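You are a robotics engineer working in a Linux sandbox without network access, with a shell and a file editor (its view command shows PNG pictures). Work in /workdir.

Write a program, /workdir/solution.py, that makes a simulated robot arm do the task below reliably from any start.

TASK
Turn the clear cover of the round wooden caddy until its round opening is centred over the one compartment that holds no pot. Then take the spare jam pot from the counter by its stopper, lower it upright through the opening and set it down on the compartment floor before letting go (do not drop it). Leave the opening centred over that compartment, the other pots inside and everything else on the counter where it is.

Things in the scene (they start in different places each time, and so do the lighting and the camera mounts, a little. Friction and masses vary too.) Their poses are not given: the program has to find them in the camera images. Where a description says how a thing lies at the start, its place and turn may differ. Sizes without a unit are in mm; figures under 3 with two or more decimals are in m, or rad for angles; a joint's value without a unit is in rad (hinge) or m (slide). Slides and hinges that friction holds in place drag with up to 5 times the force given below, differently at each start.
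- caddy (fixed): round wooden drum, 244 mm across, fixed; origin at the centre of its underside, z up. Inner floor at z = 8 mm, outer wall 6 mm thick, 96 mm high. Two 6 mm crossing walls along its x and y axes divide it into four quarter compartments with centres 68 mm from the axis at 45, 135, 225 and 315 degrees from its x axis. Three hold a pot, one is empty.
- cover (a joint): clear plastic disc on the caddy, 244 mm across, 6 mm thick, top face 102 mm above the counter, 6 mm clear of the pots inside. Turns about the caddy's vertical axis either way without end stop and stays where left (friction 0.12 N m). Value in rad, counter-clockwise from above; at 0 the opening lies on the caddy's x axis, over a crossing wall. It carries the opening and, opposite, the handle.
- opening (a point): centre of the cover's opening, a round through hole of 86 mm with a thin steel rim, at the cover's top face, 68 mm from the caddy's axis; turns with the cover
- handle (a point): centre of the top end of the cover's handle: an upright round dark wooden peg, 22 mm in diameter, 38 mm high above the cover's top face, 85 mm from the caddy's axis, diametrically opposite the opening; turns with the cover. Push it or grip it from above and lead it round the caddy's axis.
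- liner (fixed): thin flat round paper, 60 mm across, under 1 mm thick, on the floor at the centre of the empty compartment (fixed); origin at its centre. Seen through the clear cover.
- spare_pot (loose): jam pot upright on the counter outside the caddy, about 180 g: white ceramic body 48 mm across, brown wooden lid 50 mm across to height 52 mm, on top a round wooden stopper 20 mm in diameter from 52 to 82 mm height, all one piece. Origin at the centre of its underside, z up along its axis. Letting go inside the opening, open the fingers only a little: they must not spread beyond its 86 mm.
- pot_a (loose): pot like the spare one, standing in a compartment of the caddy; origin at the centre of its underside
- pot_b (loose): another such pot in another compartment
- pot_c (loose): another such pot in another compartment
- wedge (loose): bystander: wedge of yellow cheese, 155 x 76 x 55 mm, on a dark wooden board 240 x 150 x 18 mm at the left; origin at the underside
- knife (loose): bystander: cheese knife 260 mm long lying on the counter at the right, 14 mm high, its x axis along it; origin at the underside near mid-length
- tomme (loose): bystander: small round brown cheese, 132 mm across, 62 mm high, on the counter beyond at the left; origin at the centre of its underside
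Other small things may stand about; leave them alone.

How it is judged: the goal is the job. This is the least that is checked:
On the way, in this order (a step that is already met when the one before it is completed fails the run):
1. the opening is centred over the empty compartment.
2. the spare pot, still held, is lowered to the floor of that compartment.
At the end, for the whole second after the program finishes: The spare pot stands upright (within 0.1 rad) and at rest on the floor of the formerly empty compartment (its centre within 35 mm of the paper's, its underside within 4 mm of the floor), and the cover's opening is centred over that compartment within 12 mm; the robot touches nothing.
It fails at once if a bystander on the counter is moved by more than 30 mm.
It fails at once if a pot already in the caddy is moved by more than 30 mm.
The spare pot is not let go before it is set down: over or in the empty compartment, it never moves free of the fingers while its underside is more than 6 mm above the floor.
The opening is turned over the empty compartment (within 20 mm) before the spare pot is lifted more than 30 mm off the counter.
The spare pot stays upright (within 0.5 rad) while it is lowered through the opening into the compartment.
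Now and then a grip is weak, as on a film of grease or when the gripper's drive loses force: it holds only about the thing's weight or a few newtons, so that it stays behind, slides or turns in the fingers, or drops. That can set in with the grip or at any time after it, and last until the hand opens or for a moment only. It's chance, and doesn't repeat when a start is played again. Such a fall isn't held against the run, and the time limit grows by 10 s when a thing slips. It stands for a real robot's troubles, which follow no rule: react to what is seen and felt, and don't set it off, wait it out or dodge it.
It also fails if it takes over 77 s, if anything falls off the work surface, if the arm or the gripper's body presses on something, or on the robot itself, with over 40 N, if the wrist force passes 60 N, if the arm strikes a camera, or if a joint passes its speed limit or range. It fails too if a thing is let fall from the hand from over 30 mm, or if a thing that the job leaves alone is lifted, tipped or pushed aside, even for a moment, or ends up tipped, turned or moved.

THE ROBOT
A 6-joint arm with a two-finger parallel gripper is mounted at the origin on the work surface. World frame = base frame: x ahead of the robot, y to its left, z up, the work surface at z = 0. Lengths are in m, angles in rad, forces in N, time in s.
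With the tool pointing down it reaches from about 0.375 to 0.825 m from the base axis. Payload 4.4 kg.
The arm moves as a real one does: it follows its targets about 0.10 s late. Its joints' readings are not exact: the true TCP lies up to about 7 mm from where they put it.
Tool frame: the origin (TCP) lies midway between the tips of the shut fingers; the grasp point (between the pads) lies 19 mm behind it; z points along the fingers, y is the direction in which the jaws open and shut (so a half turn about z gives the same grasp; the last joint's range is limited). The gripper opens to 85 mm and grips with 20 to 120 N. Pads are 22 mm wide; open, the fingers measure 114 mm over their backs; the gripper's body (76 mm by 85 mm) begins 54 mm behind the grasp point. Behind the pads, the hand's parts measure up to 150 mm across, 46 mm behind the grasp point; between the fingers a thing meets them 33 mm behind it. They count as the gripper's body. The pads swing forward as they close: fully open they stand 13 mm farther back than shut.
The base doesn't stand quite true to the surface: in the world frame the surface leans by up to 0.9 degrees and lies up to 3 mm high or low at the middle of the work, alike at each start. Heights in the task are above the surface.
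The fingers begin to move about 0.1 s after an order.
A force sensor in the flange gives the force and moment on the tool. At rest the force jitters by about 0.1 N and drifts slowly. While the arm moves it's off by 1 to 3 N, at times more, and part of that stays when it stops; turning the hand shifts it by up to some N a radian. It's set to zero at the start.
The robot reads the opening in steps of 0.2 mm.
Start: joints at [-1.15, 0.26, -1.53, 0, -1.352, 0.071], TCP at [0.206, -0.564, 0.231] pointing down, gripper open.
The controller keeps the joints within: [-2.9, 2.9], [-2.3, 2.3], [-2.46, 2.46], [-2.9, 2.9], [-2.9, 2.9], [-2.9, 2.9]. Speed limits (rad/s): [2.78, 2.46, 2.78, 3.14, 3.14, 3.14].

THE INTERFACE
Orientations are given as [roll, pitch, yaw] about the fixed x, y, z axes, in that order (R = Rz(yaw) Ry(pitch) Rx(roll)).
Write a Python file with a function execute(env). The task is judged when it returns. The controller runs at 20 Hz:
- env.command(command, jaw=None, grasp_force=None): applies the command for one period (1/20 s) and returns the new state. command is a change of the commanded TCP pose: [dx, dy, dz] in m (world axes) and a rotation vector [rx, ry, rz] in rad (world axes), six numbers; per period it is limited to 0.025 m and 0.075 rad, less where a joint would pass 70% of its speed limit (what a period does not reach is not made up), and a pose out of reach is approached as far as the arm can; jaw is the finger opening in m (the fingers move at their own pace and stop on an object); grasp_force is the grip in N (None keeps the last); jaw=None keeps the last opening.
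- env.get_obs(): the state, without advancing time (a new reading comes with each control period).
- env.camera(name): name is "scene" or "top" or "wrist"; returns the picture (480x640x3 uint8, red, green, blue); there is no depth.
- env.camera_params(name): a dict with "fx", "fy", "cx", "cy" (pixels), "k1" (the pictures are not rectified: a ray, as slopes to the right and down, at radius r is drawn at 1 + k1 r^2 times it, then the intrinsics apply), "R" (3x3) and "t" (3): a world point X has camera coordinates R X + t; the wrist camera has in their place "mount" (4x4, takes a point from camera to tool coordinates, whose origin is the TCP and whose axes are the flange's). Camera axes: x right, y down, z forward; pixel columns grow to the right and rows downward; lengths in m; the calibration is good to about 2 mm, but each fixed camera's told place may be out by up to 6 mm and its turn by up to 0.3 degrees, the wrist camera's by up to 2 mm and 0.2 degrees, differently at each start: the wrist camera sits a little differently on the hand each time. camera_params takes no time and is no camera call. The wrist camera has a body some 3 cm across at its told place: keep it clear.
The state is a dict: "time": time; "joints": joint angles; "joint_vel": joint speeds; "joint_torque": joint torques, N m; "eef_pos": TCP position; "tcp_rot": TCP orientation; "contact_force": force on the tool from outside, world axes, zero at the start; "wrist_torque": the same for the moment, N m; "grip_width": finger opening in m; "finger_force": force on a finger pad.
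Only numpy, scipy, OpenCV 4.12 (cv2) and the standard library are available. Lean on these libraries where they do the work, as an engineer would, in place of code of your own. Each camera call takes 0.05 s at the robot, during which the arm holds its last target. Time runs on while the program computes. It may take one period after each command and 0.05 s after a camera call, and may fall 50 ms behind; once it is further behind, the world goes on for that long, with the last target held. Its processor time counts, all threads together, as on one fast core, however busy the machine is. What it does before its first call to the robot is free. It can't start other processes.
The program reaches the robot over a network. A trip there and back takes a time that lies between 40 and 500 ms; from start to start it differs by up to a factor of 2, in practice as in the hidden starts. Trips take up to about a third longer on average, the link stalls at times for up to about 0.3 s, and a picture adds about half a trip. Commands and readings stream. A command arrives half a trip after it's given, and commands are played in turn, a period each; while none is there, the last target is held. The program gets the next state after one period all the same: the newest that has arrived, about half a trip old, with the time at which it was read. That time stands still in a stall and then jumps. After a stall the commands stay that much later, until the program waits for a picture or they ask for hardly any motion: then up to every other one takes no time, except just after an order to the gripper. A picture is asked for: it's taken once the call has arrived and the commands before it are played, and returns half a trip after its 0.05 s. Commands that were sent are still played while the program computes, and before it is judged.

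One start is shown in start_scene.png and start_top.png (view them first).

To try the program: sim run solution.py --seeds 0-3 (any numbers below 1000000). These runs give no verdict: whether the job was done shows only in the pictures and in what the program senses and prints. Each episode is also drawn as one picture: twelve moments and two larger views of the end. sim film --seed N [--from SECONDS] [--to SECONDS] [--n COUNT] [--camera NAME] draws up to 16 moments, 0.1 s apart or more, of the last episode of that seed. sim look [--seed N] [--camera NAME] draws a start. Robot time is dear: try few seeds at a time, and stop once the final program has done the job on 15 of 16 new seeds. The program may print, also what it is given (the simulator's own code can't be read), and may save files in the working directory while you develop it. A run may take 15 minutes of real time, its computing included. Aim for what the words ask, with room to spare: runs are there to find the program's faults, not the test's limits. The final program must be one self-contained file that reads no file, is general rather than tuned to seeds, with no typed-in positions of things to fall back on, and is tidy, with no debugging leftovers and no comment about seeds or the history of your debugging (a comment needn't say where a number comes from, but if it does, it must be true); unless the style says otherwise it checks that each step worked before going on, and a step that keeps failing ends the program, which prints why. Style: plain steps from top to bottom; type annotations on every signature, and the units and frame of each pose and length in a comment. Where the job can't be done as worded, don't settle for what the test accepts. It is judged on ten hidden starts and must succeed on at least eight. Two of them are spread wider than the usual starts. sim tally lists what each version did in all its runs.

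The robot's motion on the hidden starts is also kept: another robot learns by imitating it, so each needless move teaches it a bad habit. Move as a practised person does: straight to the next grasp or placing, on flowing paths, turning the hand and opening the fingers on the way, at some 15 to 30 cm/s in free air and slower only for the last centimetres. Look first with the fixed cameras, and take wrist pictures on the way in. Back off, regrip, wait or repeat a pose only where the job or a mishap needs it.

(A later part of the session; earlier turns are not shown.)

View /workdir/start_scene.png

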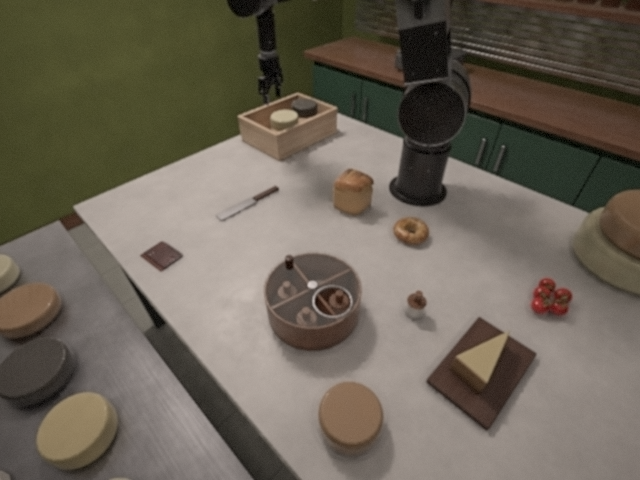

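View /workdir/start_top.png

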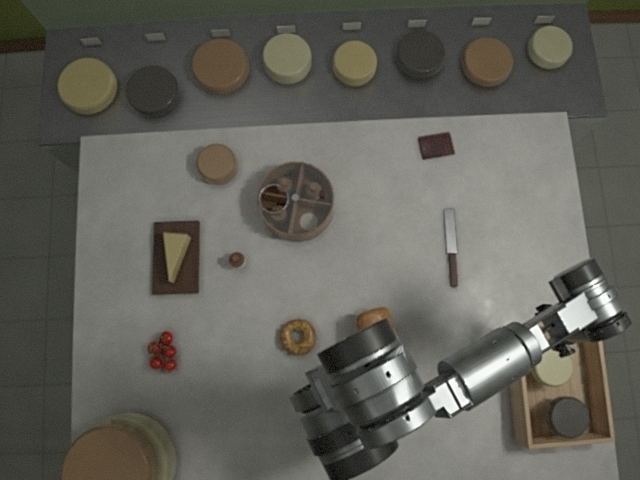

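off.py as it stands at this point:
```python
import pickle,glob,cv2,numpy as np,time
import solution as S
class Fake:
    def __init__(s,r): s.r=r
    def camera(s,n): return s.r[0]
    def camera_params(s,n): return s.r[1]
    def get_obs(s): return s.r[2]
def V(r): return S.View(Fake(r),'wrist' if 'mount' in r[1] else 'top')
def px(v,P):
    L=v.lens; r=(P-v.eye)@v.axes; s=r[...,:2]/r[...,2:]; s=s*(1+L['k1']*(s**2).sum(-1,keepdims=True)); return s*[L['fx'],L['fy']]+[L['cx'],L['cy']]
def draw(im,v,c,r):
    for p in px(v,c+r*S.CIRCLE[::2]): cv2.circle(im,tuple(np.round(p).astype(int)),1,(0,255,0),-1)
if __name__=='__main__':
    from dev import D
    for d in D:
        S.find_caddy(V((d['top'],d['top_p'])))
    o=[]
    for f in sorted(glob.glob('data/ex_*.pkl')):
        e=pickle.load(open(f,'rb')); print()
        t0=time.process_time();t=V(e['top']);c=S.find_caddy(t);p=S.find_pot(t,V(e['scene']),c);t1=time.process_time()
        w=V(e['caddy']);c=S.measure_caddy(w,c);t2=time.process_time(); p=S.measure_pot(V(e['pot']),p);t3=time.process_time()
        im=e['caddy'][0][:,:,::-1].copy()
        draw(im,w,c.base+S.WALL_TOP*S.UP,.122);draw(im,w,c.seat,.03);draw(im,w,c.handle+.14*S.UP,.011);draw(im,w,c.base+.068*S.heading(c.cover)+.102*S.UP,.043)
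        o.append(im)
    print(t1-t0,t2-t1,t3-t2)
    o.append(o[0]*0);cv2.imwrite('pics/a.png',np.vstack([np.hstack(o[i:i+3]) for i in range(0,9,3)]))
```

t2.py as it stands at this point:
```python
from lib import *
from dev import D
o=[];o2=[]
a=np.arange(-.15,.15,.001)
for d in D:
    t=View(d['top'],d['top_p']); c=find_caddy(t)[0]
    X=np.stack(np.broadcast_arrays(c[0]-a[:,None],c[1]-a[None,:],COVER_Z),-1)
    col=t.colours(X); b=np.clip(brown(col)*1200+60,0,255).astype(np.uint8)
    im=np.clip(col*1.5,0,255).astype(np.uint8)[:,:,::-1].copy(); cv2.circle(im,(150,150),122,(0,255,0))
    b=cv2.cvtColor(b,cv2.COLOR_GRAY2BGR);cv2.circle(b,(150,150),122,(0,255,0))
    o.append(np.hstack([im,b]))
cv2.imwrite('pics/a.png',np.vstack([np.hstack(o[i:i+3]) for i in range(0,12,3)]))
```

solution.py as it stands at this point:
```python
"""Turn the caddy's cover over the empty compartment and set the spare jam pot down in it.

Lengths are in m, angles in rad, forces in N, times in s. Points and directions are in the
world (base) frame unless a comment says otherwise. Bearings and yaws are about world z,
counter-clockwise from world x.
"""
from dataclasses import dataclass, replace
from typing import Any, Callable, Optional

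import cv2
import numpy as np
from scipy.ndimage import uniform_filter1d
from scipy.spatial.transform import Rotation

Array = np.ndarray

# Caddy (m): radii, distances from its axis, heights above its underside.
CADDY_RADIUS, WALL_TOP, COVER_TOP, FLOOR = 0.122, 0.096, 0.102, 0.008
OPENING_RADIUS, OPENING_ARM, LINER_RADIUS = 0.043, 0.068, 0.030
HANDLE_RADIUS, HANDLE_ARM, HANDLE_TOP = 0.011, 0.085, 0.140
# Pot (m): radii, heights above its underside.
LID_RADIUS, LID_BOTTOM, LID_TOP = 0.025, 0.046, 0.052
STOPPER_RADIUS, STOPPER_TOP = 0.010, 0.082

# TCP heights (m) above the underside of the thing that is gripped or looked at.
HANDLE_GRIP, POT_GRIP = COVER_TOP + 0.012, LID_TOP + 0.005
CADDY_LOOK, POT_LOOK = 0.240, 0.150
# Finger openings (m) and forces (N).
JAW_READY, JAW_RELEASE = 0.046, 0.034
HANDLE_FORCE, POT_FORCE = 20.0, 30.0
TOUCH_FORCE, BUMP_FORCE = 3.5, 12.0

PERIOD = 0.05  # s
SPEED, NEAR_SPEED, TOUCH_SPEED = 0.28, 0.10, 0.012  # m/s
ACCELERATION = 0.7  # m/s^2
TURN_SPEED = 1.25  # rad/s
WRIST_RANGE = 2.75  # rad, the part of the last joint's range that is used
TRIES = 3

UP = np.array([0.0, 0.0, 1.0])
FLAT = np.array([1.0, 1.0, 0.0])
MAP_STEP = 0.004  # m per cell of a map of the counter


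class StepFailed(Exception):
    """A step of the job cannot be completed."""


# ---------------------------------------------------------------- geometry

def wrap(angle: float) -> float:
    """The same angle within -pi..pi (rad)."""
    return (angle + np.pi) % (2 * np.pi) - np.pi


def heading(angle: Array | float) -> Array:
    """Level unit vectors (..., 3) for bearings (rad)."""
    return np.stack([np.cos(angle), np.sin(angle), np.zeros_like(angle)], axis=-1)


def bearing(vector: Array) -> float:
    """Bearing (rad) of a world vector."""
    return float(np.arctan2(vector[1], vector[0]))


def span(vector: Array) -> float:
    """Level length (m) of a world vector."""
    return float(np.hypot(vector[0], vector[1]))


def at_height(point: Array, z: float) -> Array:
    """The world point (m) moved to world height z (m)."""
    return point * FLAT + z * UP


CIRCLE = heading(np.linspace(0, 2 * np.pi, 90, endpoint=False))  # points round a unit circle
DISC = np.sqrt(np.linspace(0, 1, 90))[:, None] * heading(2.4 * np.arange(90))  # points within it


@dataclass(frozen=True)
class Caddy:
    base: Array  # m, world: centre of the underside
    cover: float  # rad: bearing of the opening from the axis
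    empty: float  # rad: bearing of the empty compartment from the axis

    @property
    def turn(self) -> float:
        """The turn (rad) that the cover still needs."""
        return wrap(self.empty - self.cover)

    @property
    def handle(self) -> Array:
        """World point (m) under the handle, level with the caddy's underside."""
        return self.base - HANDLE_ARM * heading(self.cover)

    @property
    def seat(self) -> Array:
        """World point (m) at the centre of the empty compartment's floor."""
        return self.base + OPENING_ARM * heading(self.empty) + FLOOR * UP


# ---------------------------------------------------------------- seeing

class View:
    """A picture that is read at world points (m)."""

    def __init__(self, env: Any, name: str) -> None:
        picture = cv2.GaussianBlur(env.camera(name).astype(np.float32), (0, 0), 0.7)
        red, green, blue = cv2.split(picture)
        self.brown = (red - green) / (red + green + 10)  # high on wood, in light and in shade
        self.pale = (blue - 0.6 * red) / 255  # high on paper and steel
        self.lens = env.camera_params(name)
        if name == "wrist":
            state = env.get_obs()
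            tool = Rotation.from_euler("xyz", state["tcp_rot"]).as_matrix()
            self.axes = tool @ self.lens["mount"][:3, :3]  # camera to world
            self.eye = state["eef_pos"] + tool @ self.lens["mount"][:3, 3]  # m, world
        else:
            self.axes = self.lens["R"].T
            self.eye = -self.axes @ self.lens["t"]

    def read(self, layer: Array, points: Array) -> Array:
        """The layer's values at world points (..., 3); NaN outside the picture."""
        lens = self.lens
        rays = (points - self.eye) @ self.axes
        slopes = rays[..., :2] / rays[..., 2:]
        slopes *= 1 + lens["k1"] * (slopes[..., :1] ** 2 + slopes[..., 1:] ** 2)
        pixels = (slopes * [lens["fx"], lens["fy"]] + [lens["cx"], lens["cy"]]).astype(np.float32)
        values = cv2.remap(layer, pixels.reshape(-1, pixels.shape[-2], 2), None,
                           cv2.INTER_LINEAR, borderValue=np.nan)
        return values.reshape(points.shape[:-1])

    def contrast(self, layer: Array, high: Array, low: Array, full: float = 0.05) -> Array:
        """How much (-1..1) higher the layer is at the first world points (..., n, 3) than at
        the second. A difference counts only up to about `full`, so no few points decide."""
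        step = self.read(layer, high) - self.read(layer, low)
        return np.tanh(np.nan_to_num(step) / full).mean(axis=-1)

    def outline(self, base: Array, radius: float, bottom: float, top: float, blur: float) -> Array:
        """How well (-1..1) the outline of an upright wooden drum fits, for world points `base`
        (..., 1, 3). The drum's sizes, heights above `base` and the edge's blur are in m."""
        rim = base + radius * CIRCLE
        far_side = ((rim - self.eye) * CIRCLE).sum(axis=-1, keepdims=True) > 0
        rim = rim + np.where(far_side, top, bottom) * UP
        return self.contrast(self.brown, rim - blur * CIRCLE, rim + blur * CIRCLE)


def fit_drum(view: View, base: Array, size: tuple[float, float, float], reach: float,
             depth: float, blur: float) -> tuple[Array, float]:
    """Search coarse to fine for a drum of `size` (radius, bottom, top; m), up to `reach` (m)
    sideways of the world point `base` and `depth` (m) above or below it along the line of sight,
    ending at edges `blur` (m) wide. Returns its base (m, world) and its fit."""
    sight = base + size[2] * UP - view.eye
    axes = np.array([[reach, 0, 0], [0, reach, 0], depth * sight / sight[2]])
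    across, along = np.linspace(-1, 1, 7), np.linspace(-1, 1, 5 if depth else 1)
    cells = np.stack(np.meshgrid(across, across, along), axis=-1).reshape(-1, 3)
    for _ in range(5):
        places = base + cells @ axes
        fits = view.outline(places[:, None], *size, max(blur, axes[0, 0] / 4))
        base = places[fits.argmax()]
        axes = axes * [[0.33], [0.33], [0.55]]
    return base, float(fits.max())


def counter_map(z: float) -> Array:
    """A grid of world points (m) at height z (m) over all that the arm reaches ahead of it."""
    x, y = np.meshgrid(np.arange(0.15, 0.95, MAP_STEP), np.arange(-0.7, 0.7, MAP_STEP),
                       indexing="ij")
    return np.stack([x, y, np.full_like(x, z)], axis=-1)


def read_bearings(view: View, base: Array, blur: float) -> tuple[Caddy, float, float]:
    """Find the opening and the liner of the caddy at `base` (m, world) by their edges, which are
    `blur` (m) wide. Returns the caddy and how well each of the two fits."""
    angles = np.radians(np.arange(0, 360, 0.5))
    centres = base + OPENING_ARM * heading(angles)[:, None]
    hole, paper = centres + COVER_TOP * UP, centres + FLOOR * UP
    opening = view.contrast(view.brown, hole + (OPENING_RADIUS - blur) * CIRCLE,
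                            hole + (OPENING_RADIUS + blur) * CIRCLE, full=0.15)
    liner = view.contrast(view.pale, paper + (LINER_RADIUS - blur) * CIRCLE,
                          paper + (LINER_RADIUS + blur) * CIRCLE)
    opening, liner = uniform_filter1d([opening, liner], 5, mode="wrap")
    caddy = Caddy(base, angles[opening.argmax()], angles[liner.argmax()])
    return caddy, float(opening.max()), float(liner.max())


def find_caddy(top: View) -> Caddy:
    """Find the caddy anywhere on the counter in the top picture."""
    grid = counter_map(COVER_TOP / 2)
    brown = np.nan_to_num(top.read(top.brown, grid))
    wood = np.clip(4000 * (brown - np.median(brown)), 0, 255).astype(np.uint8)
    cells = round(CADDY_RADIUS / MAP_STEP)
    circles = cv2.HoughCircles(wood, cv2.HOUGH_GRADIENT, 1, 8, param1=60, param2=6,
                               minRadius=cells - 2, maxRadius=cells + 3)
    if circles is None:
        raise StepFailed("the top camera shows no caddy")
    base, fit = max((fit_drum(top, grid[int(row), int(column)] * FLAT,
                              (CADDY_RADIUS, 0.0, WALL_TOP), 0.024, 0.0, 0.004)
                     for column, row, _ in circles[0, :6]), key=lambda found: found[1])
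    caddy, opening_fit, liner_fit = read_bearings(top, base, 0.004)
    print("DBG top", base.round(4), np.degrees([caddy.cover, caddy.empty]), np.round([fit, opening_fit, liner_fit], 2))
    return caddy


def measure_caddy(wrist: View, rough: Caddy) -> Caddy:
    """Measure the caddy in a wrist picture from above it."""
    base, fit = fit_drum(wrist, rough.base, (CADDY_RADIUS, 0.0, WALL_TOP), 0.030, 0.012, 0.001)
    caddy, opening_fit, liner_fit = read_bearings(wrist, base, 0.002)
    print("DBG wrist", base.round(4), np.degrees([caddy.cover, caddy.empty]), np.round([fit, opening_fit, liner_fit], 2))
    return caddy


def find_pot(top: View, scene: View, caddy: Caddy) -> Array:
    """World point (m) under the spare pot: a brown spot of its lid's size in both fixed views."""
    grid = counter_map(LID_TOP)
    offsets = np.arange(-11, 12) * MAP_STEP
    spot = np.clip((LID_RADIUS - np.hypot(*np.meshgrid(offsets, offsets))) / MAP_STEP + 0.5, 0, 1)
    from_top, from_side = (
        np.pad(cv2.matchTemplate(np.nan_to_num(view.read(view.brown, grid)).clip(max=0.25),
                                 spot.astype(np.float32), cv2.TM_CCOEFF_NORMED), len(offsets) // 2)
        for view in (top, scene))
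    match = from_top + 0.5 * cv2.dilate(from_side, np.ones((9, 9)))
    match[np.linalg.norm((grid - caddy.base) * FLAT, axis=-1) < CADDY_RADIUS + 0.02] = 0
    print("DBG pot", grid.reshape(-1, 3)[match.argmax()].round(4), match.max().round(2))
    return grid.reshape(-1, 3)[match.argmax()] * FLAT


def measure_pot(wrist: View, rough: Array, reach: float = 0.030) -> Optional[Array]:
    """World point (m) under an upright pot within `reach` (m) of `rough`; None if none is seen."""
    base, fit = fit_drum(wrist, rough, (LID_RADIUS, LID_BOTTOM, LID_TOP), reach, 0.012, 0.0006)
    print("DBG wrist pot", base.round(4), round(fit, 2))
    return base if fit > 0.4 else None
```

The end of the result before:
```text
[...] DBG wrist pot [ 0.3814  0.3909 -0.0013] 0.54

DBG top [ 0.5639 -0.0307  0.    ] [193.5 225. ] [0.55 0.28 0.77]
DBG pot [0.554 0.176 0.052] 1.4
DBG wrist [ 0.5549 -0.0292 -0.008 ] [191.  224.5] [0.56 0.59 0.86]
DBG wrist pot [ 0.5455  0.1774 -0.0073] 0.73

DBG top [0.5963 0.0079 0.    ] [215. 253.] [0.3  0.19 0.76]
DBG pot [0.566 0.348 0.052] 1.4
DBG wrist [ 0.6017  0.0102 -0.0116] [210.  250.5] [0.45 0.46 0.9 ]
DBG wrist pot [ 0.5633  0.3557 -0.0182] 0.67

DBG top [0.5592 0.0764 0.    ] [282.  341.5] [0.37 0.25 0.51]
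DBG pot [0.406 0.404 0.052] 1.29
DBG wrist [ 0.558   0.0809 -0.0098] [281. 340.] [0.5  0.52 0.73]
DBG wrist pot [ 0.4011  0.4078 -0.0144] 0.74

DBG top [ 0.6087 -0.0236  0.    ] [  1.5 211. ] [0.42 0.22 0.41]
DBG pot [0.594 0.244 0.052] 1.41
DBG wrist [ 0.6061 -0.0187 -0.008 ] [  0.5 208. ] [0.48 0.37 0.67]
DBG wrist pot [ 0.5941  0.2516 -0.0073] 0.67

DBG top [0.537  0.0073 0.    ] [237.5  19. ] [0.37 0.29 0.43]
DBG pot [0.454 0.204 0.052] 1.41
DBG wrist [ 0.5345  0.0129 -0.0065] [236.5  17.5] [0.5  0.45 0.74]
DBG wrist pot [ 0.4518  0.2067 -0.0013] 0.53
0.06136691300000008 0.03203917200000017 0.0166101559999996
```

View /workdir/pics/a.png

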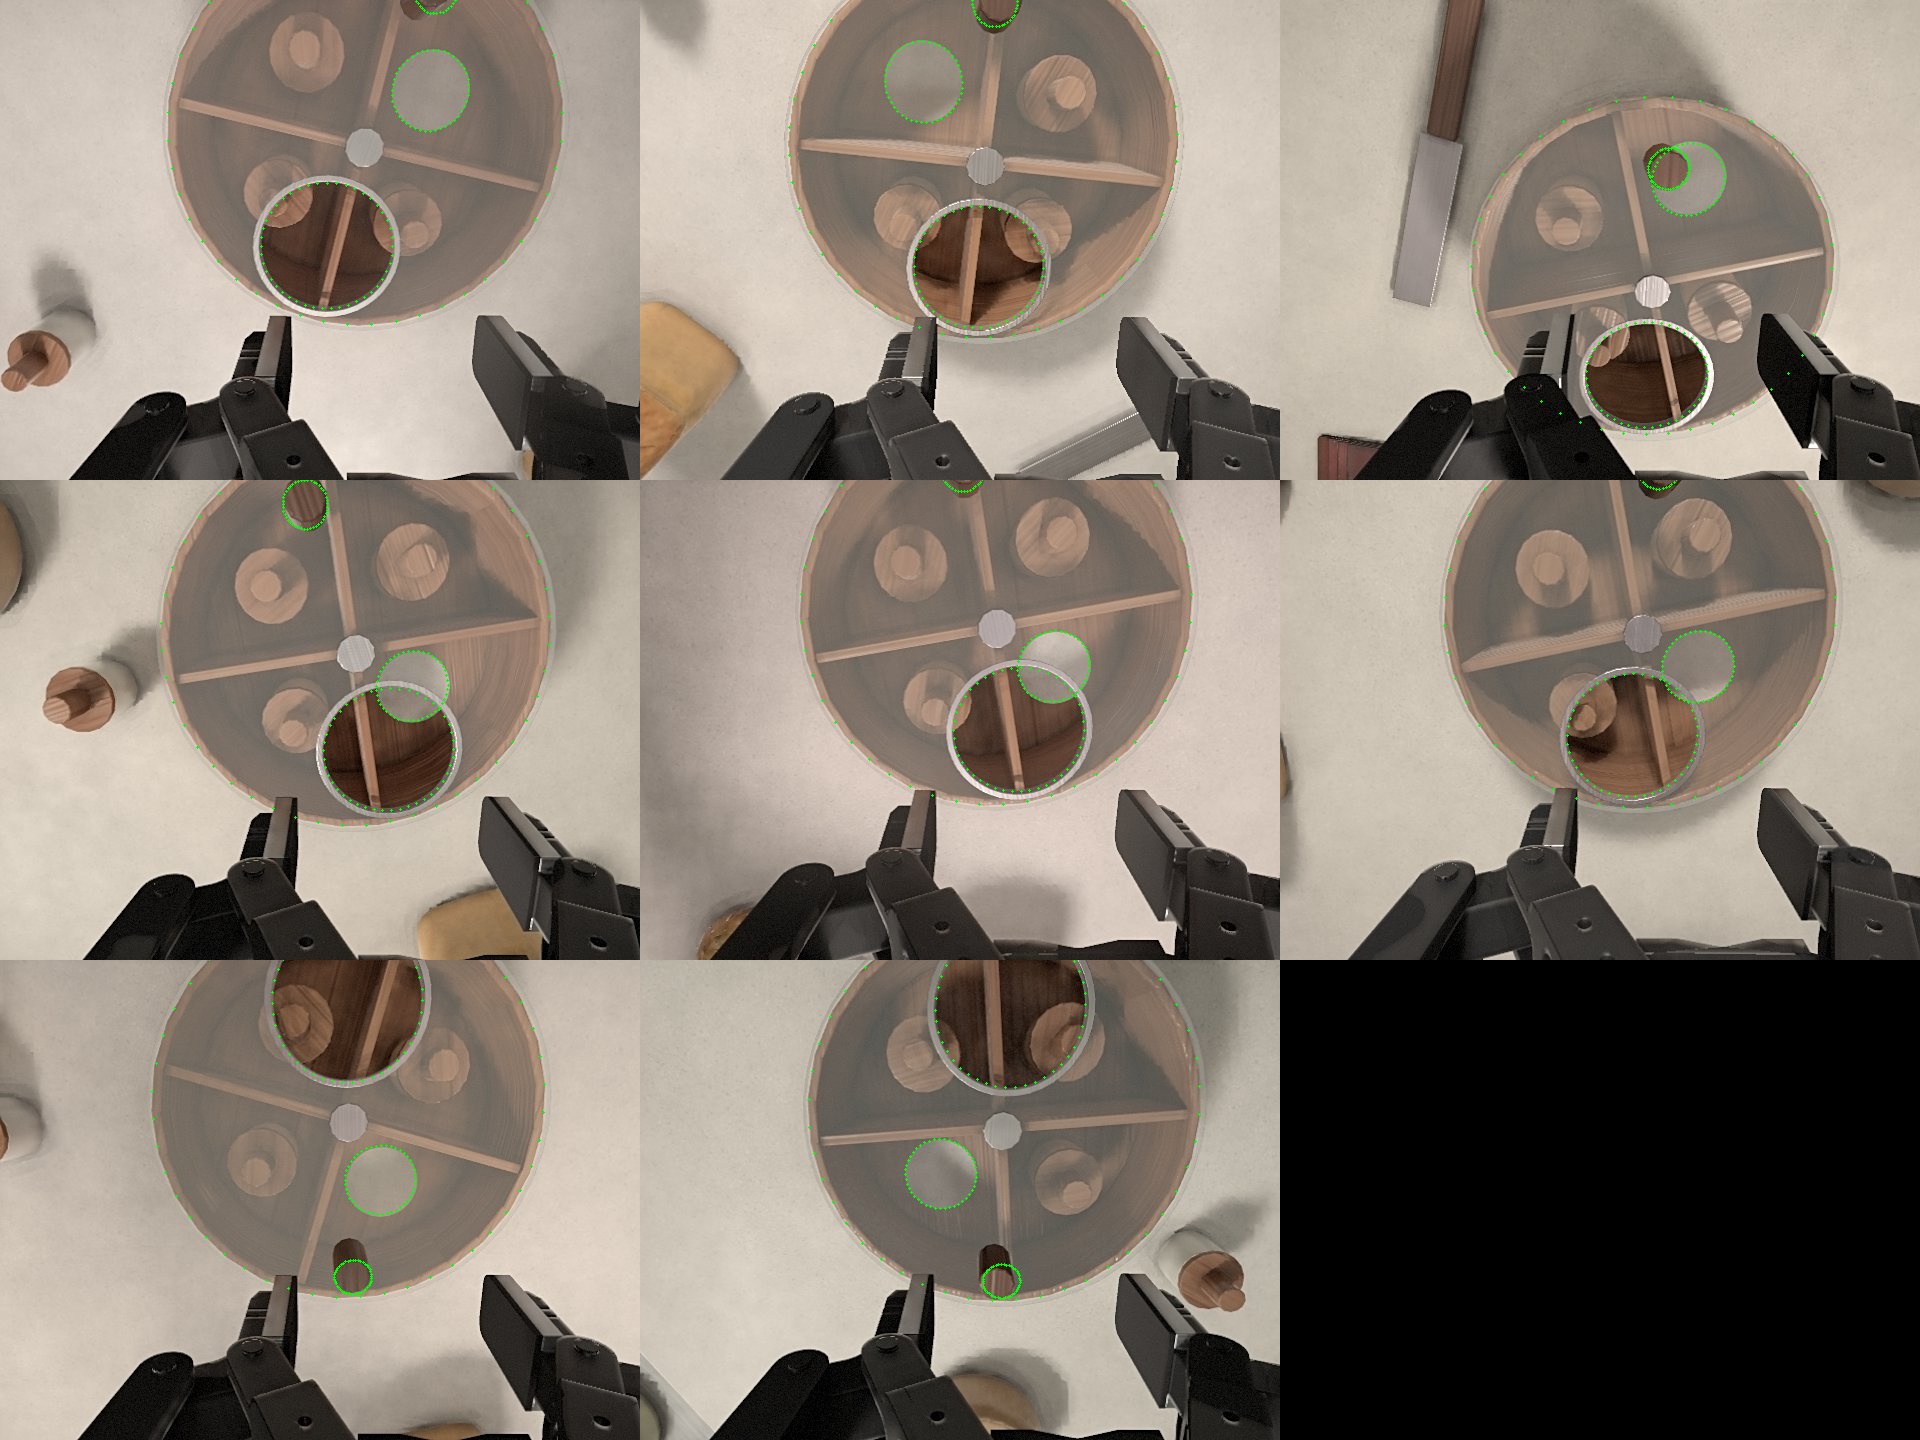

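```bash
cd /workdir; cat >> solution.py <<'E'


# ---------------------------------------------------------------- moving

def rounded(corners: list[Array], rise: float = 0.06, run: float = 0.10) -> Array:
    """Dense world points (m) through the corners, each cut by a curve that takes up to `rise` (m)
    of an upright leg and up to `run` (m) of any other."""
    t = np.linspace(0, 1, 40, endpoint=False)[:, None]

    def cut(i: int, j: int) -> Array:
        leg = corners[j] - corners[i]
        length = rise if span(leg) < 0.2 * abs(leg[2]) else run
        share = 1.0 if j in (0, len(corners) - 1) else 0.5
        return corners[i] + leg * min(share, length / (np.linalg.norm(leg) + 1e-9))

    pieces, last = [], corners[0]
    for i in range(1, len(corners) - 1):
        start, end = cut(i, i - 1), cut(i, i + 1)
        pieces += [last + t * (start - last),
                   (1 - t) ** 2 * start + 2 * t * (1 - t) * corners[i] + t ** 2 * end]
        last = end
    return np.vstack(pieces + [last + t * (corners[-1] - last), corners[-1]])


class Arm:
    """The arm with its tool pointing down. Keeps the commanded TCP place (m, world) and yaw (rad)."""

    def __init__(self, env: Any) -> None:
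        self.env = env
        self.place = np.array(self.state["eef_pos"])
        self.yaw = float(self.state["tcp_rot"][2])
        self.jaw = JAW_READY  # m
        self.force = HANDLE_FORCE  # N

    @property
    def state(self) -> dict[str, Any]:
        return self.env.get_obs()

    def step(self, place: Array, yaw: float) -> None:
        """Command a nearby TCP place (m, world) and yaw (rad) for one period."""
        self.env.command(np.r_[place - self.place, 0.0, 0.0, yaw - self.yaw],
                         jaw=self.jaw, grasp_force=self.force)
        self.place, self.yaw = place, yaw

    def follow(self, path: Array, yaw: float, speed: Array | float = SPEED, end_speed: float = 0.0,
               stop: Callable[[], bool] = lambda: False) -> bool:
        """Glide along dense world points (m) at up to `speed` (m/s, one value or one per point),
        turning evenly to `yaw` (rad). Returns False if `stop` ended the move early."""
        distinct = np.r_[True, np.linalg.norm(np.diff(path, axis=0), axis=1) > 1e-7]
        path, speed = path[distinct], np.broadcast_to(speed, len(distinct))[distinct]
        if len(path) < 3:
            return True
        along = np.r_[0.0, np.linalg.norm(np.diff(path, axis=0), axis=1).cumsum()]
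        limit = np.minimum(speed, TURN_SPEED * along[-1] / (abs(yaw - self.yaw) + 1e-9))
        limit[0], limit[-1] = 0.0, end_speed
        pace = np.sqrt((limit ** 2 + 2 * ACCELERATION * abs(along - along[:, None])).min(axis=1))
        times = np.r_[0.0, (2 * np.diff(along) / (pace[1:] + pace[:-1])).cumsum()]
        marks = np.interp(np.arange(0, times[-1] + 2 * PERIOD, PERIOD), times, along)
        marks = np.r_[uniform_filter1d(marks, 3, mode="nearest")[:-1], along[-1]]
        poses = np.c_[path, np.interp(along, along[[0, -1]], [self.yaw, yaw])]
        for mark in marks:
            pose = np.array([np.interp(mark, along, column) for column in poses.T])
            self.step(pose[:3], pose[3])
            if stop():
                return False
        return True
E
cp solution.py base.py; cat base.py > cal.py; cat >> cal.py <<'E'
import pickle,time
class Rec:
    def __init__(s,env): s.e=env; s.pics=[]
    def camera(s,n):
        im=s.e.camera(n); s.pics.append((im,s.e.camera_params(n),s.e.get_obs())); return im
    def __getattr__(s,k): return getattr(s.e,k)
def execute(env):
    env=Rec(env); arm=Arm(env)
    top=View(env,'top'); c=find_caddy(top); pot=find_pot(top,View(env,'scene'),c)
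    def go(p,y=None): arm.follow(rounded([arm.place,p]),arm.yaw if y is None else y)
    def touch():
        for _ in range(8): arm.step(arm.place,arm.yaw)
        f0=arm.state['contact_force'][2]; L=[]
        for i in range(90):
            arm.step(arm.place-.0005*UP,arm.yaw); s=arm.state; L.append((arm.place[2]*1e3,s['eef_pos'][2]*1e3,s['contact_force'][2]-f0))
            if L[-1][2]>3: break
        z=L[-1][1]
        for _ in range(6):
            arm.step(arm.place,arm.yaw); s=arm.state; L.append((arm.place[2]*1e3,s['eef_pos'][2]*1e3,s['contact_force'][2]-f0))
        print(np.round(L[-11:],1).T); return z/1e3
    y=bearing(c.base)
    go(c.base+.24*UP,y); c=measure_caddy(View(env,'wrist'),c)
    arm.jaw=0; go(at_height(c.base-.035*heading(c.cover),.118)); zc=touch()-.102; print('TOUCH caddy z',zc)
    arm.jaw=.046; arm.follow(rounded([arm.place,at_height(arm.place,.22),at_height(pot,.22),at_height(pot,.15)]),bearing(pot))
    pot=measure_pot(View(env,'wrist'),pot)
    arm.jaw=0; go(at_height(pot,.098)); zp=touch()-.082; print('TOUCH pot z',zp)
    go(arm.place+.03*UP)
    pickle.dump((env.pics,zc,zp),open('data/cal_%d.pkl'%int(time.time()*1000),'wb'))
E
sim run cal.py --seeds 8-11
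```

```text
seed 8: ran (15.1 s, 0.06 s of it while the program computed)
  peaks (forces smoothed over 0.04 s; joint_speed as a share of its limit): {'wrist_N': 55.47, 'joint_speed': 0.21}
  printed:
    DBG top [ 0.5738 -0.0154  0.    ] [ 98.5 311. ] [0.33 0.33 0.55]
    DBG pot [0.466 0.144 0.052] 1.39
    DBG wrist [ 0.5708 -0.0085 -0.0051] [ 97.5 310. ] [0.61 0.64 0.82]
    [[97.  96.5 96.  95.5 95.  95.  95.  95.  95.  95.  95. ]
     [99.6 99.  98.6 98.1 97.8 97.7 97.7 97.7 97.7 97.7 97.7]
     [ 0.1 -0.4 -0.5 -0.9 26.2 35.5 36.6 38.3 38.6 38.7 38.6]]
    TOUCH caddy z -0.004207401050079898
    DBG wrist pot [ 0.4564  0.1469 -0.0125] 0.83
    [[79.  78.5 78.  77.5 77.  77.  77.  77.  77.  77.  77. ]
     [81.5 81.  80.6 80.1 79.5 79.3 79.3 79.2 79.2 79.2 79.2]
     [ 0.3 -0.1 -0.4 -0.   5.3 30.9 48.5 52.1 53.2 53.5 53.7]]
    TOUCH pot z -0.00245557923095778
seed 9: ran (15.35 s, 0.06 s of it while the program computed)
  peaks (forces smoothed over 0.04 s; joint_speed as a share of its limit): {'wrist_N': 42.44, 'joint_speed': 0.21}
  printed:
    DBG top [ 0.5295 -0.0457  0.    ] [ 91.5 311. ] [0.4  0.31 0.61]
    DBG pot [0.59  0.252 0.052] 1.41
    DBG wrist [ 0.5214 -0.0446 -0.0053] [ 91. 309.] [0.57 0.48 0.8 ]
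    [[ 9.800e+01  9.750e+01  9.700e+01  9.650e+01  9.600e+01  9.600e+01
       9.600e+01  9.600e+01  9.600e+01  9.600e+01  9.600e+01]
     [ 1.006e+02  1.001e+02  9.960e+01  9.910e+01  9.870e+01  9.870e+01
       9.860e+01  9.860e+01  9.860e+01  9.860e+01  9.860e+01]
     [-4.000e-01 -5.000e-01 -2.000e-01 -1.000e-01  2.510e+01  3.910e+01
       4.070e+01  4.120e+01  4.120e+01  4.140e+01  4.100e+01]]
    TOUCH caddy z -0.003259525279562789
    DBG wrist pot [ 0.5763  0.2476 -0.014 ] 0.72
    [[76.5 76.  75.5 75.  74.5 74.5 74.5 74.5 74.5 74.5 74.5]
     [79.  78.5 78.1 77.5 77.1 77.  76.9 76.9 77.  77.  76.9]
     [ 1.   1.   0.6  0.5 15.3 32.8 35.4 36.2 37.1 37.5 37.7]]
    TOUCH pot z -0.004911423802737305
seed 10: ran (15.36 s, 0.06 s of it while the program computed)
  peaks (forces smoothed over 0.04 s; joint_speed as a share of its limit): {'wrist_N': 45.29, 'joint_speed': 0.21}
  printed:
    DBG top [ 0.5315 -0.0462  0.    ] [263.5 307.5] [0.44 0.19 0.58]
    DBG pot [0.526 0.296 0.052] 1.42
    DBG wrist [ 0.5302 -0.0423 -0.0064] [262.5 305.5] [0.64 0.68 0.75]
    [[ 97.5  97.   96.5  96.   95.5  95.5  95.5  95.5  95.5  95.5  95.5]
     [100.3  99.7  99.3  98.7  98.4  98.3  98.3  98.3  98.3  98.3  98.3]
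     [  0.8   0.4   0.4   1.7  27.4  38.3  39.2  40.3  40.6  40.6  40.7]]
    TOUCH caddy z -0.003569458844966303
    DBG wrist pot [ 0.52    0.2923 -0.0139] 0.83
    [[77.  76.5 76.  75.5 75.  75.  75.  75.  75.  75.  75. ]
     [79.8 79.3 78.7 78.2 77.8 77.7 77.7 77.7 77.7 77.7 77.7]
     [-0.4 -0.8 -0.4 -1.2 16.6 33.1 37.2 39.4 40.2 40.7 40.9]]
    TOUCH pot z -0.00418791595871118
seed 11: ran (14.97 s, 0.06 s of it while the program computed)
  peaks (forces smoothed over 0.04 s; joint_speed as a share of its limit): {'wrist_N': 44.54, 'joint_speed': 0.22}
  printed:
    DBG top [ 0.4768 -0.1139  0.    ] [150.5 122. ] [0.44 0.28 0.76]
    DBG pot [0.478 0.288 0.052] 1.38
    DBG wrist [ 0.4811 -0.1121 -0.006 ] [152.5 121.5] [0.65 0.55 0.75]
    [[ 98.5  98.   97.5  97.   96.5  96.5  96.5  96.5  96.5  96.5  96.5]
     [100.9 100.4  99.9  99.4  99.   98.9  98.8  98.9  98.9  98.9  98.9]
     [  0.8   0.6   0.8   1.2  18.9  36.9  41.7  42.8  43.3  43.7  43.4]]
    TOUCH caddy z -0.0029643006199829014
    DBG wrist pot [ 0.485   0.2858 -0.0013] 0.52
    [[78.  77.5 77.  76.5 76.  76.  76.  76.  76.  76.  76. ]
     [80.4 79.9 79.4 78.9 78.5 78.3 78.3 78.3 78.3 78.3 78.3]
     [ 0.8  0.3  0.3 -0.4 13.8 35.6 41.  42.3 43.  43.1 43.3]]
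    TOUCH pot z -0.0035014004819417105
seed 8 drawn, picture: /workdir/pics/film_24_8.png
seed 9 drawn, picture: /workdir/pics/film_24_9.png
seed 10 drawn, picture: /workdir/pics/film_24_10.png
seed 11 drawn, picture: /workdir/pics/film_24_11.png
4 run
```

```bash
cd /workdir; cat > t4.py <<'E'
from off import *
import matplotlib
E
python3 t4.py 2>&1 | tail -1
cat > t4.py <<'E'
from off import *
from solution import *
from scipy.optimize import least_squares
import builtins; S.print=lambda *a:None
def refine(v,layer,base,size,reach):
    R,b,t=size
    off=np.linspace(-reach,reach,41)
    for _ in range(2):
        rim=base+R*CIRCLE; far=((rim-v.eye)*CIRCLE).sum(-1)>0; h=np.where(far,t,b)
        prof=v.read(layer,(rim+h[:,None]*UP)[:,None]+off[:,None]*CIRCLE[:,None])
        ok=np.isfinite(prof).all(1)
        g=np.clip(-np.gradient(prof[ok],axis=1),0,None); w=g**3+1e-20; d=(w*off).sum(1)/w.sum(1)
        rays=(rim+h[:,None]*UP)[ok]+d[:,None]*CIRCLE[ok]-v.eye
        def res(x):
            P=v.eye+rays*((x[2]+h[ok]-v.eye[2])/rays[:,2])[:,None]
            return np.linalg.norm((P-x)[:,:2],axis=1)-R
        r=least_squares(res,base,loss='cauchy',f_scale=.0005); base=r.x
    return base,np.median(abs(r.fun))
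o=[]
for f in sorted(glob.glob('data/cal_*.pkl')):
    pics,zc,zp=pickle.load(open(f,'rb'))
    t=V(pics[0]);c=find_caddy(t);p=find_pot(t,V(pics[1]),c)
    w=V(pics[2]);c=measure_caddy(w,c); w2=V(pics[3]); p=measure_pot(w2,p)
    for v,pic,base,size,z in((w,pics[2],c.base,(.122,0,.096),zc),(w2,pics[3],p,(.025,.046,.052),zp),(w2,pics[3],p,(.025,.052,.052),zp)):
        out=[]
        for layer in(v.brown,-cv2.GaussianBlur(pic[0][:,:,2].astype(np.float32),(0,0),.7)):
            b,e=refine(v,layer,base,size,.003); out+=[b[0]*1e3,b[1]*1e3,(b[2]-z)*1e3,e*1e3]
        print(size,np.round(out,2))
    a=np.arange(-.035,.035,.00015)
    X=np.stack(np.broadcast_arrays(b[0]-a[:,None],b[1]-a[None,:],zp+.052),-1)
    im=cv2.remap(pics[3][0],px(w2,X).astype(np.float32),None,1)[:,:,::-1].copy(); cv2.circle(im,(233,233),167,(0,255,0)); o.append(im)
cv2.imwrite('pics/a.png',np.hstack(o))
E
python3 -c "
import numpy as np; np.set_printoptions(suppress=True); exec(open('t4.py').read())"
```

View /workdir/pics/a.png

```text
ModuleNotFoundError: No module named 'matplotlib'
(0.122, 0, 0.096) [570.77  -8.58  -1.25   0.26 570.97  -8.46  -0.73   0.28]
(0.025, 0.046, 0.052) [456.32 146.88 -10.34   0.13 457.13 147.25  -7.68   0.13]
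(0.025, 0.052, 0.052) [457.99 147.67  -6.66   0.16 458.81 148.06  -3.98   0.16]
(0.122, 0, 0.096) [530.04 -42.33  -3.03   0.24 530.34 -42.41  -2.68   0.27]
(0.025, 0.046, 0.052) [519.94 292.18 -10.28   0.11 520.48 292.69  -8.02   0.11]
(0.025, 0.052, 0.052) [521.24 293.43  -6.64   0.16 521.78 293.95  -4.38   0.19]
(0.122, 0, 0.096) [ 481.12 -112.11   -3.04    0.28  481.42 -112.03   -2.6     0.26]
(0.025, 0.046, 0.052) [483.39 283.71 -10.22   0.16 483.85 284.23  -7.84   0.15]
(0.025, 0.052, 0.052) [484.31 284.77  -7.16   0.11 484.81 285.31  -4.7    0.12]
(0.122, 0, 0.096) [521.45 -44.59  -1.97   0.24 521.69 -44.63  -1.64   0.24]
(0.025, 0.046, 0.052) [576.18 247.57  -9.17   0.12 576.73 247.94  -7.19   0.1 ]
(0.025, 0.052, 0.052) [578.02 248.75  -4.95   0.18 578.55 249.11  -3.05   0.19]
```

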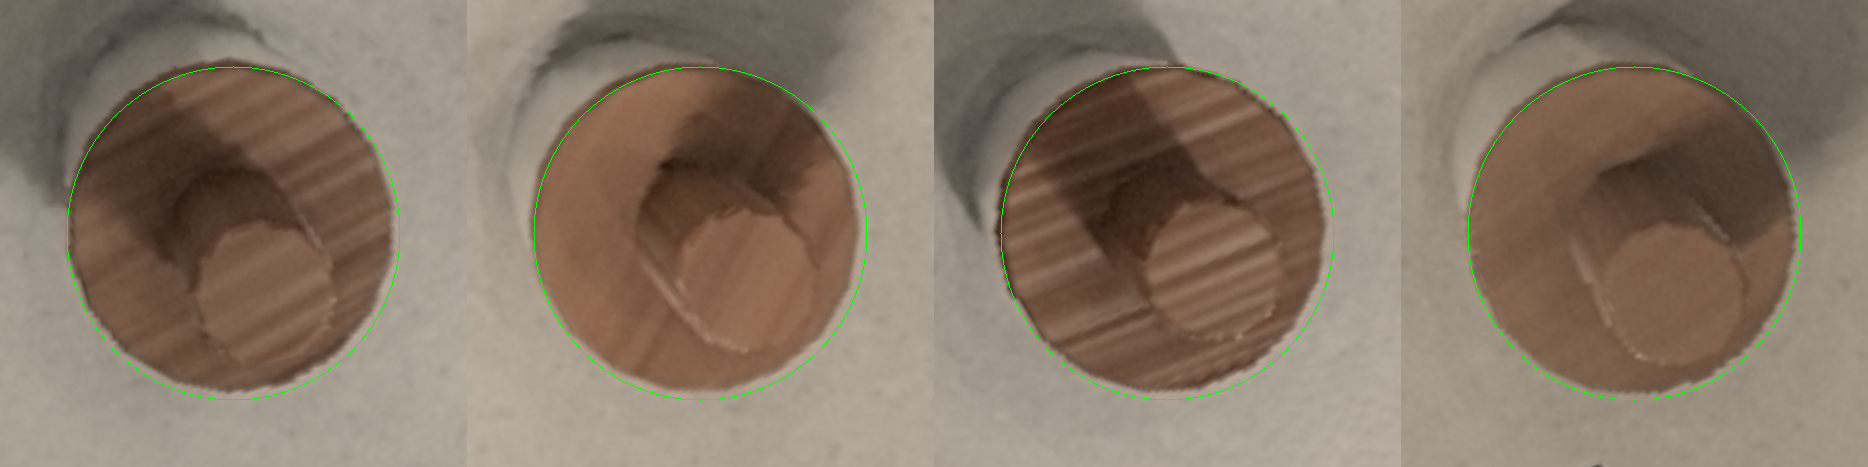

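```bash
cd /workdir; python3 - <<'E'
s=open('solution.py').read()
a=s.index("    def outline(self"); b=s.index("def counter_map")
s=s[:a]+'''    def outline(self, drum: Drum, base: Array) -> Array:
        """World points (..., n, 3) on the outline of a drum that stands at `base` (m, world)."""
        rim = base + drum.radius * CIRCLE
        far_side = ((rim - self.eye) * CIRCLE).sum(axis=-1, keepdims=True) > 0
        return rim + np.where(far_side, drum.top, drum.bottom) * UP

    def drum_fit(self, drum: Drum, base: Array, blur: float) -> Array:
        """How well (-1..1) a drum at `base` (m, world) fits, given edges `blur` (m) wide."""
        rim = self.outline(drum, base)
        return self.contrast(self.brown, rim - blur * CIRCLE, rim + blur * CIRCLE)


def search_drum(view: View, drum: Drum, base: Array, reach: float, blur: float) -> Array:
    """The base (m, world) at which the drum fits best, within `reach` (m) sideways of `base`."""
    for step, count in ((blur, round(reach / blur)), (blur / 4, 3)):
        shifts = step * np.arange(-count, count + 1)
        places = base + np.stack(np.meshgrid(shifts, shifts, 0.0), axis=-1).reshape(-1, 3)
        base = places[view.drum_fit(drum, places[:, None], blur).argmax()]
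    return base


def trace_drum(view: View, drum: Drum, base: Array) -> Array:
    """Refine a drum's base (m, world) from its edge in a close picture, height included."""
    offsets = np.linspace(-0.004, 0.004, 41)  # m, across the edge
    for _ in range(2):
        lines = view.outline(drum, base)[:, None] + offsets[:, None] * CIRCLE[:, None]
        falls = -np.gradient(view.read(view.brown, lines), axis=1)
        seen = np.isfinite(falls).all(axis=1)
        if seen.mean() < 0.3:
            break
        weights = falls[seen, :, None].clip(min=1e-6) ** 3
        edge = (weights * lines[seen]).sum(axis=1) / weights.sum(axis=1)
        rays, heights = edge - view.eye, edge[:, 2] - base[2]

        def misses(guess: Array) -> Array:
            hits = view.eye + rays * ((guess[2] + heights - view.eye[2]) / rays[:, 2])[:, None]
            return np.linalg.norm((hits - guess)[:, :2], axis=1) - drum.radius

        base = least_squares(misses, base, loss="cauchy", f_scale=0.0005, max_nfev=20).x
    return base


'''+s[b:]
s=s.replace("from scipy.spatial","from scipy.optimize import least_squares\nfrom scipy.spatial")
s=s.replace('''@dataclass(frozen=True)
class Caddy:''','''@dataclass(frozen=True)
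class Drum:
    """An upright wooden cylinder: radius as it shows, heights above its thing's underside (m)."""
    radius: float
    bottom: float
    top: float


EDGE_INSET = 0.001  # m by which wood's outline shows inside its stated radius
WALL = Drum(CADDY_RADIUS - EDGE_INSET, 0.0, WALL_TOP)
LID = Drum(LID_RADIUS - EDGE_INSET, LID_BOTTOM, LID_TOP)


@dataclass(frozen=True)
class Caddy:''')
a=s.index("    base, fit = max((fit_drum"); b=s.index("    caddy, opening_fit, liner_fit = read_bearings(top")
s=s[:a]+'''    bases = np.array([search_drum(top, WALL, grid[int(row), int(column)] * FLAT, 0.020, 0.004)
                      for column, row, _ in circles[0, :6]])
    fits = top.drum_fit(WALL, bases[:, None], 0.004)
    base, fit = bases[fits.argmax()], fits.max()
'''+s[b:]
s=s.replace("    base, fit = fit_drum(wrist, rough.base, (CADDY_RADIUS, 0.0, WALL_TOP), 0.030, 0.012, 0.001)","    base = trace_drum(wrist, WALL, search_drum(wrist, WALL, rough.base, 0.030, 0.005))\n    fit = wrist.drum_fit(WALL, base, 0.002)")
s=s.replace("    base, fit = fit_drum(wrist, rough, (LID_RADIUS, LID_BOTTOM, LID_TOP), reach, 0.012, 0.0006)","    base = trace_drum(wrist, LID, search_drum(wrist, LID, rough, reach, 0.003))\n    fit = wrist.drum_fit(LID, base, 0.001)")
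s=s.replace("0.28, 0.10, 0.012","0.28, 0.10, 0.004").replace("HANDLE_FORCE, POT_FORCE = 20.0, 30.0","HANDLE_FORCE, POT_FORCE = 20.0, 25.0")
s+='''
    def fingers(self, jaw: float) -> float:
        """Move the fingers towards an opening (m), wait until they stop and return where (m)."""
        self.jaw = jaw
        ordered = self.state["time"]
        widths = {}
        while self.state["time"] < ordered + 1.5:
            self.step(self.place, self.yaw)
            state = self.state
            widths[state["time"]] = state["grip_width"]
            seen = list(widths.values())
            stopped = len(seen) > 3 and np.ptp(seen[-3:]) < 0.0005 and np.ptp(seen) > 0.003
            if stopped or abs(seen[-1] - jaw) < 0.002:
                break
        return self.state["grip_width"]


def within_wrist_range(yaw: float, *places: Array) -> float:
    """The yaw (rad) nearest to `yaw` that the last joint allows at all the world points (m)."""
    bearings = [bearing(place) for place in places]
    return float(np.clip(yaw, max(bearings) - WRIST_RANGE, min(bearings) + WRIST_RANGE))


def handle_arc(caddy: Caddy) -> Array:
    angles = caddy.cover + np.linspace(0, caddy.turn, 120)
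    return caddy.base - HANDLE_ARM * heading(angles) + HANDLE_GRIP * UP


def handle_yaws(arm: Arm, caddy: Caddy) -> tuple[float, float]:
    arc = handle_arc(caddy)
    choices = []
    for yaw in wrap(caddy.cover) + np.pi * np.arange(-2, 3):
        first = within_wrist_range(yaw, arc[0])
        last = within_wrist_range(yaw + caddy.turn, arc[-1])
        skew = abs(first - yaw) + abs(last - yaw - caddy.turn)
        choices.append((15 * skew + abs(first - arm.yaw), first, last))
    return min(choices)[1:]


def slow_end(path: Array, stretch: float = 0.03) -> Array:
    return np.where(np.linalg.norm(path - path[-1], axis=1) < stretch, NEAR_SPEED, SPEED)


def execute(env: Any) -> None:
    cv2.setNumThreads(1)
    arm = Arm(env)
    top, scene = View(env, "top"), View(env, "scene")
    caddy = seen = find_caddy(top)
    pot = find_pot(top, scene, caddy)
    yaw, _ = handle_yaws(arm, caddy)
    inward = np.cos(yaw - caddy.cover) > 0
    look = caddy.base + (-0.02 if inward else 0.075) * heading(yaw) + CADDY_LOOK * UP
    arm.follow(rounded([arm.place, look]), yaw)
    caddy = measure_caddy(View(env, "wrist"), caddy)
    first, last = handle_yaws(arm, caddy)
    arc = handle_arc(caddy)
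    path = rounded([arm.place, arc[0] + 0.07 * UP, arc[0]], rise=0.035)
    arm.follow(path, first, slow_end(path))
    print("DBG grip", arm.fingers(0.0))
    arm.follow(arc, last)
    print("DBG open", arm.fingers(JAW_READY))
    caddy = replace(caddy, cover=caddy.empty)
    yaw = within_wrist_range(arm.yaw, pot, caddy.seat)
    arm.follow(rounded([arm.place, at_height(arm.place, 0.18), at_height(pot, POT_LOOK)], rise=0.04), yaw)
    pot = measure_pot(View(env, "wrist"), at_height(pot, caddy.base[2]))
    check = read_bearings(View(env, "top"), seen.base, 0.004)
    print("DBG check", np.degrees([check[0].cover, check[0].empty]), check[1:])
    path = rounded([arm.place, pot + 0.115 * UP, pot + POT_GRIP * UP], rise=0.025)
    arm.follow(path, yaw, slow_end(path))
    arm.force = POT_FORCE
    print("DBG grip", arm.fingers(0.0))
    z = caddy.base[2] + HANDLE_TOP + POT_GRIP + 0.03
    hover = at_height(caddy.seat, caddy.base[2] + COVER_TOP + POT_GRIP + 0.025)
    arm.follow(rounded([arm.place, at_height(pot, z), at_height(hover, z), hover]), yaw)
    View(env, "wrist")
    path = rounded([arm.place, caddy.seat + (POT_GRIP + 0.003) * UP])
    arm.follow(path, yaw, np.where(path[:, 2] - path[-1, 2] < 0.01, 0.04, 0.15))
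    f0 = arm.state["contact_force"][2]
    for _ in range(50):
        arm.step(arm.place - TOUCH_SPEED * PERIOD * UP, yaw)
        if arm.state["contact_force"][2] - f0 > TOUCH_FORCE:
            break
    print("DBG touch", arm.state["eef_pos"][2] - caddy.seat[2] - POT_GRIP)
    arm.step(at_height(arm.place, arm.state["eef_pos"][2]), yaw)
    print("DBG open", arm.fingers(JAW_RELEASE))
    arm.follow(rounded([arm.place, at_height(arm.place, 0.19)]), yaw)
    measure_pot(View(env, "wrist"), caddy.seat)
'''
open('solution.py','w').write(s)
E
cat > tail.py <<'E'

import pickle as _pk, time as _tm
class _Rec:
    def __init__(s,env): s.e=env; s.pics=[]; s.log=[]
    def camera(s,n):
        im=s.e.camera(n); s.pics.append((im,s.e.camera_params(n),s.e.get_obs())); return im
    def command(s,c,jaw=None,grasp_force=None):
        o=s.e.command(c,jaw=jaw,grasp_force=grasp_force); s.log.append((np.array(c),jaw,o)); return o
    def __getattr__(s,k): return getattr(s.e,k)
_exec=execute
def execute(env):
    r=_Rec(env)
    try: _exec(r)
    finally:
        n='data/run_%d.pkl'%(int(_tm.time()*1000)%10**8); _pk.dump((r.pics,r.log),open(n,'wb')); print('saved',n)
E
cat > lg.py <<'E'
import pickle,sys,numpy as np
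np.set_printoptions(suppress=True,linewidth=200)
pics,log=pickle.load(open(sys.argv[1],'rb')); a,b,k=float(sys.argv[2]),float(sys.argv[3]),int(sys.argv[4])
for c,j,o in log[::k]:
    if a<=o['time']<=b: print('%.2f v%3.0f'%(o['time'],np.linalg.norm(c[:3])*2e4),(o['eef_pos']*1e3).round(1),'%.2f'%o['tcp_rot'][2],j,'w%.1f ff%.1f'%(o['grip_width']*1e3,o['finger_force']),o['contact_force'].round(1))
E
cat solution.py tail.py > run.py; sim run run.py --seeds 0-3
```

```text
seed 0: stopped at 12.22 s: the force at the wrist passed 60 N (12.22 s, 0.05 s of it while the program computed)
  peaks (forces smoothed over 0.04 s; joint_speed as a share of its limit): {'wrist_N': 62.53, 'joint_speed': 0.23}
  printed:
    DBG top [ 0.564 -0.031  0.   ] [193.5 225. ] [0.55 0.28 0.77]
    DBG pot [0.554 0.176 0.052] 1.4
    DBG wrist [ 0.5582 -0.0281 -0.0029] [190.5 201.5] [0.59 0.31 0.33]
    DBG grip 0.021182
    DBG open 0.045696
    DBG wrist pot [ 0.5428  0.1737 -0.0044] 0.96
    DBG check [202. 225.] (0.2422194629907608, 0.5505737662315369)
    DBG grip 0.01904
    saved data/run_16962410.pkl
seed 1: ran (20.57 s, 0.06 s of it while the program computed)
  peaks (forces smoothed over 0.04 s; joint_speed as a share of its limit): {'wrist_N': 58.54, 'joint_speed': 0.39}
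  printed:
    DBG top [ 0.627 -0.069  0.   ] [125.5 272. ] [0.54 0.32 0.59]
    DBG pot [0.614 0.24  0.052] 1.4
    DBG wrist [ 0.6341 -0.0763 -0.0043] [127.5 269. ] [0.49 0.4  0.77]
    DBG grip 0.021182
    DBG open 0.045934
    DBG wrist pot [ 0.6138  0.2315 -0.0062] 0.9
    DBG check [265.5 272. ] (0.25662940740585327, 0.6443464756011963)
    DBG grip 0.01904
    DBG touch -0.005683520222781971
    DBG open 0.033558000000000004
    DBG wrist pot [ 0.6507 -0.1755  0.0021] 0.21
    saved data/run_16974747.pkl
seed 2: ran (18.11 s, 0.05 s of it while the program computed)
  peaks (forces smoothed over 0.04 s; joint_speed as a share of its limit): {'wrist_N': 48.62, 'joint_speed': 0.37}
  printed:
    DBG top [ 0.598 -0.109  0.   ] [236.  95.] [0.54 0.36 0.49]
    DBG pot [0.474 0.144 0.052] 1.4
    DBG wrist [ 0.5887 -0.107  -0.0047] [234.5  96.5] [0.57 0.27 0.68]
    DBG grip 0.02142
    DBG open 0.045934
    DBG wrist pot [ 0.4589  0.145  -0.0035] 0.95
    DBG check [98.5 96. ] (0.23749296367168427, 0.4174233376979828)
    DBG grip 0.01904
    DBG touch 0.004195645690065038
    DBG open 0.033082
    DBG wrist pot [ 0.5962 -0.0305  0.0084] 0.23
    saved data/run_16969765.pkl
seed 3: ran (20.46 s)
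  peaks (forces smoothed over 0.04 s; joint_speed as a share of its limit): {'wrist_N': 44.89, 'joint_speed': 0.52}
  printed:
    DBG top [ 0.523 -0.199  0.   ] [ 17.5 163.5] [0.36 0.31 0.59]
    DBG pot [0.382 0.384 0.052] 1.4
    DBG wrist [ 0.5191 -0.1891 -0.0043] [ 12.5 162.5] [0.46 0.23 0.54]
    DBG grip 0.02142
    DBG open 0.045934
    DBG wrist pot [ 0.379   0.3905 -0.0022] 0.89
    DBG check [158.5 163.5] (0.19246551394462585, 0.6167190074920654)
    DBG grip 0.01904
    DBG touch 0.0028291794665359846
    DBG open 0.033082
    DBG wrist pot [ 0.4413 -0.138  -0.0117] 0.28
    saved data/run_16969350.pkl
seed 0 drawn, picture: /workdir/pics/film_28_0.png
seed 1 drawn, picture: /workdir/pics/film_28_1.png
seed 2 drawn, picture: /workdir/pics/film_28_2.png
seed 3 drawn, picture: /workdir/pics/film_28_3.png
4 run
```

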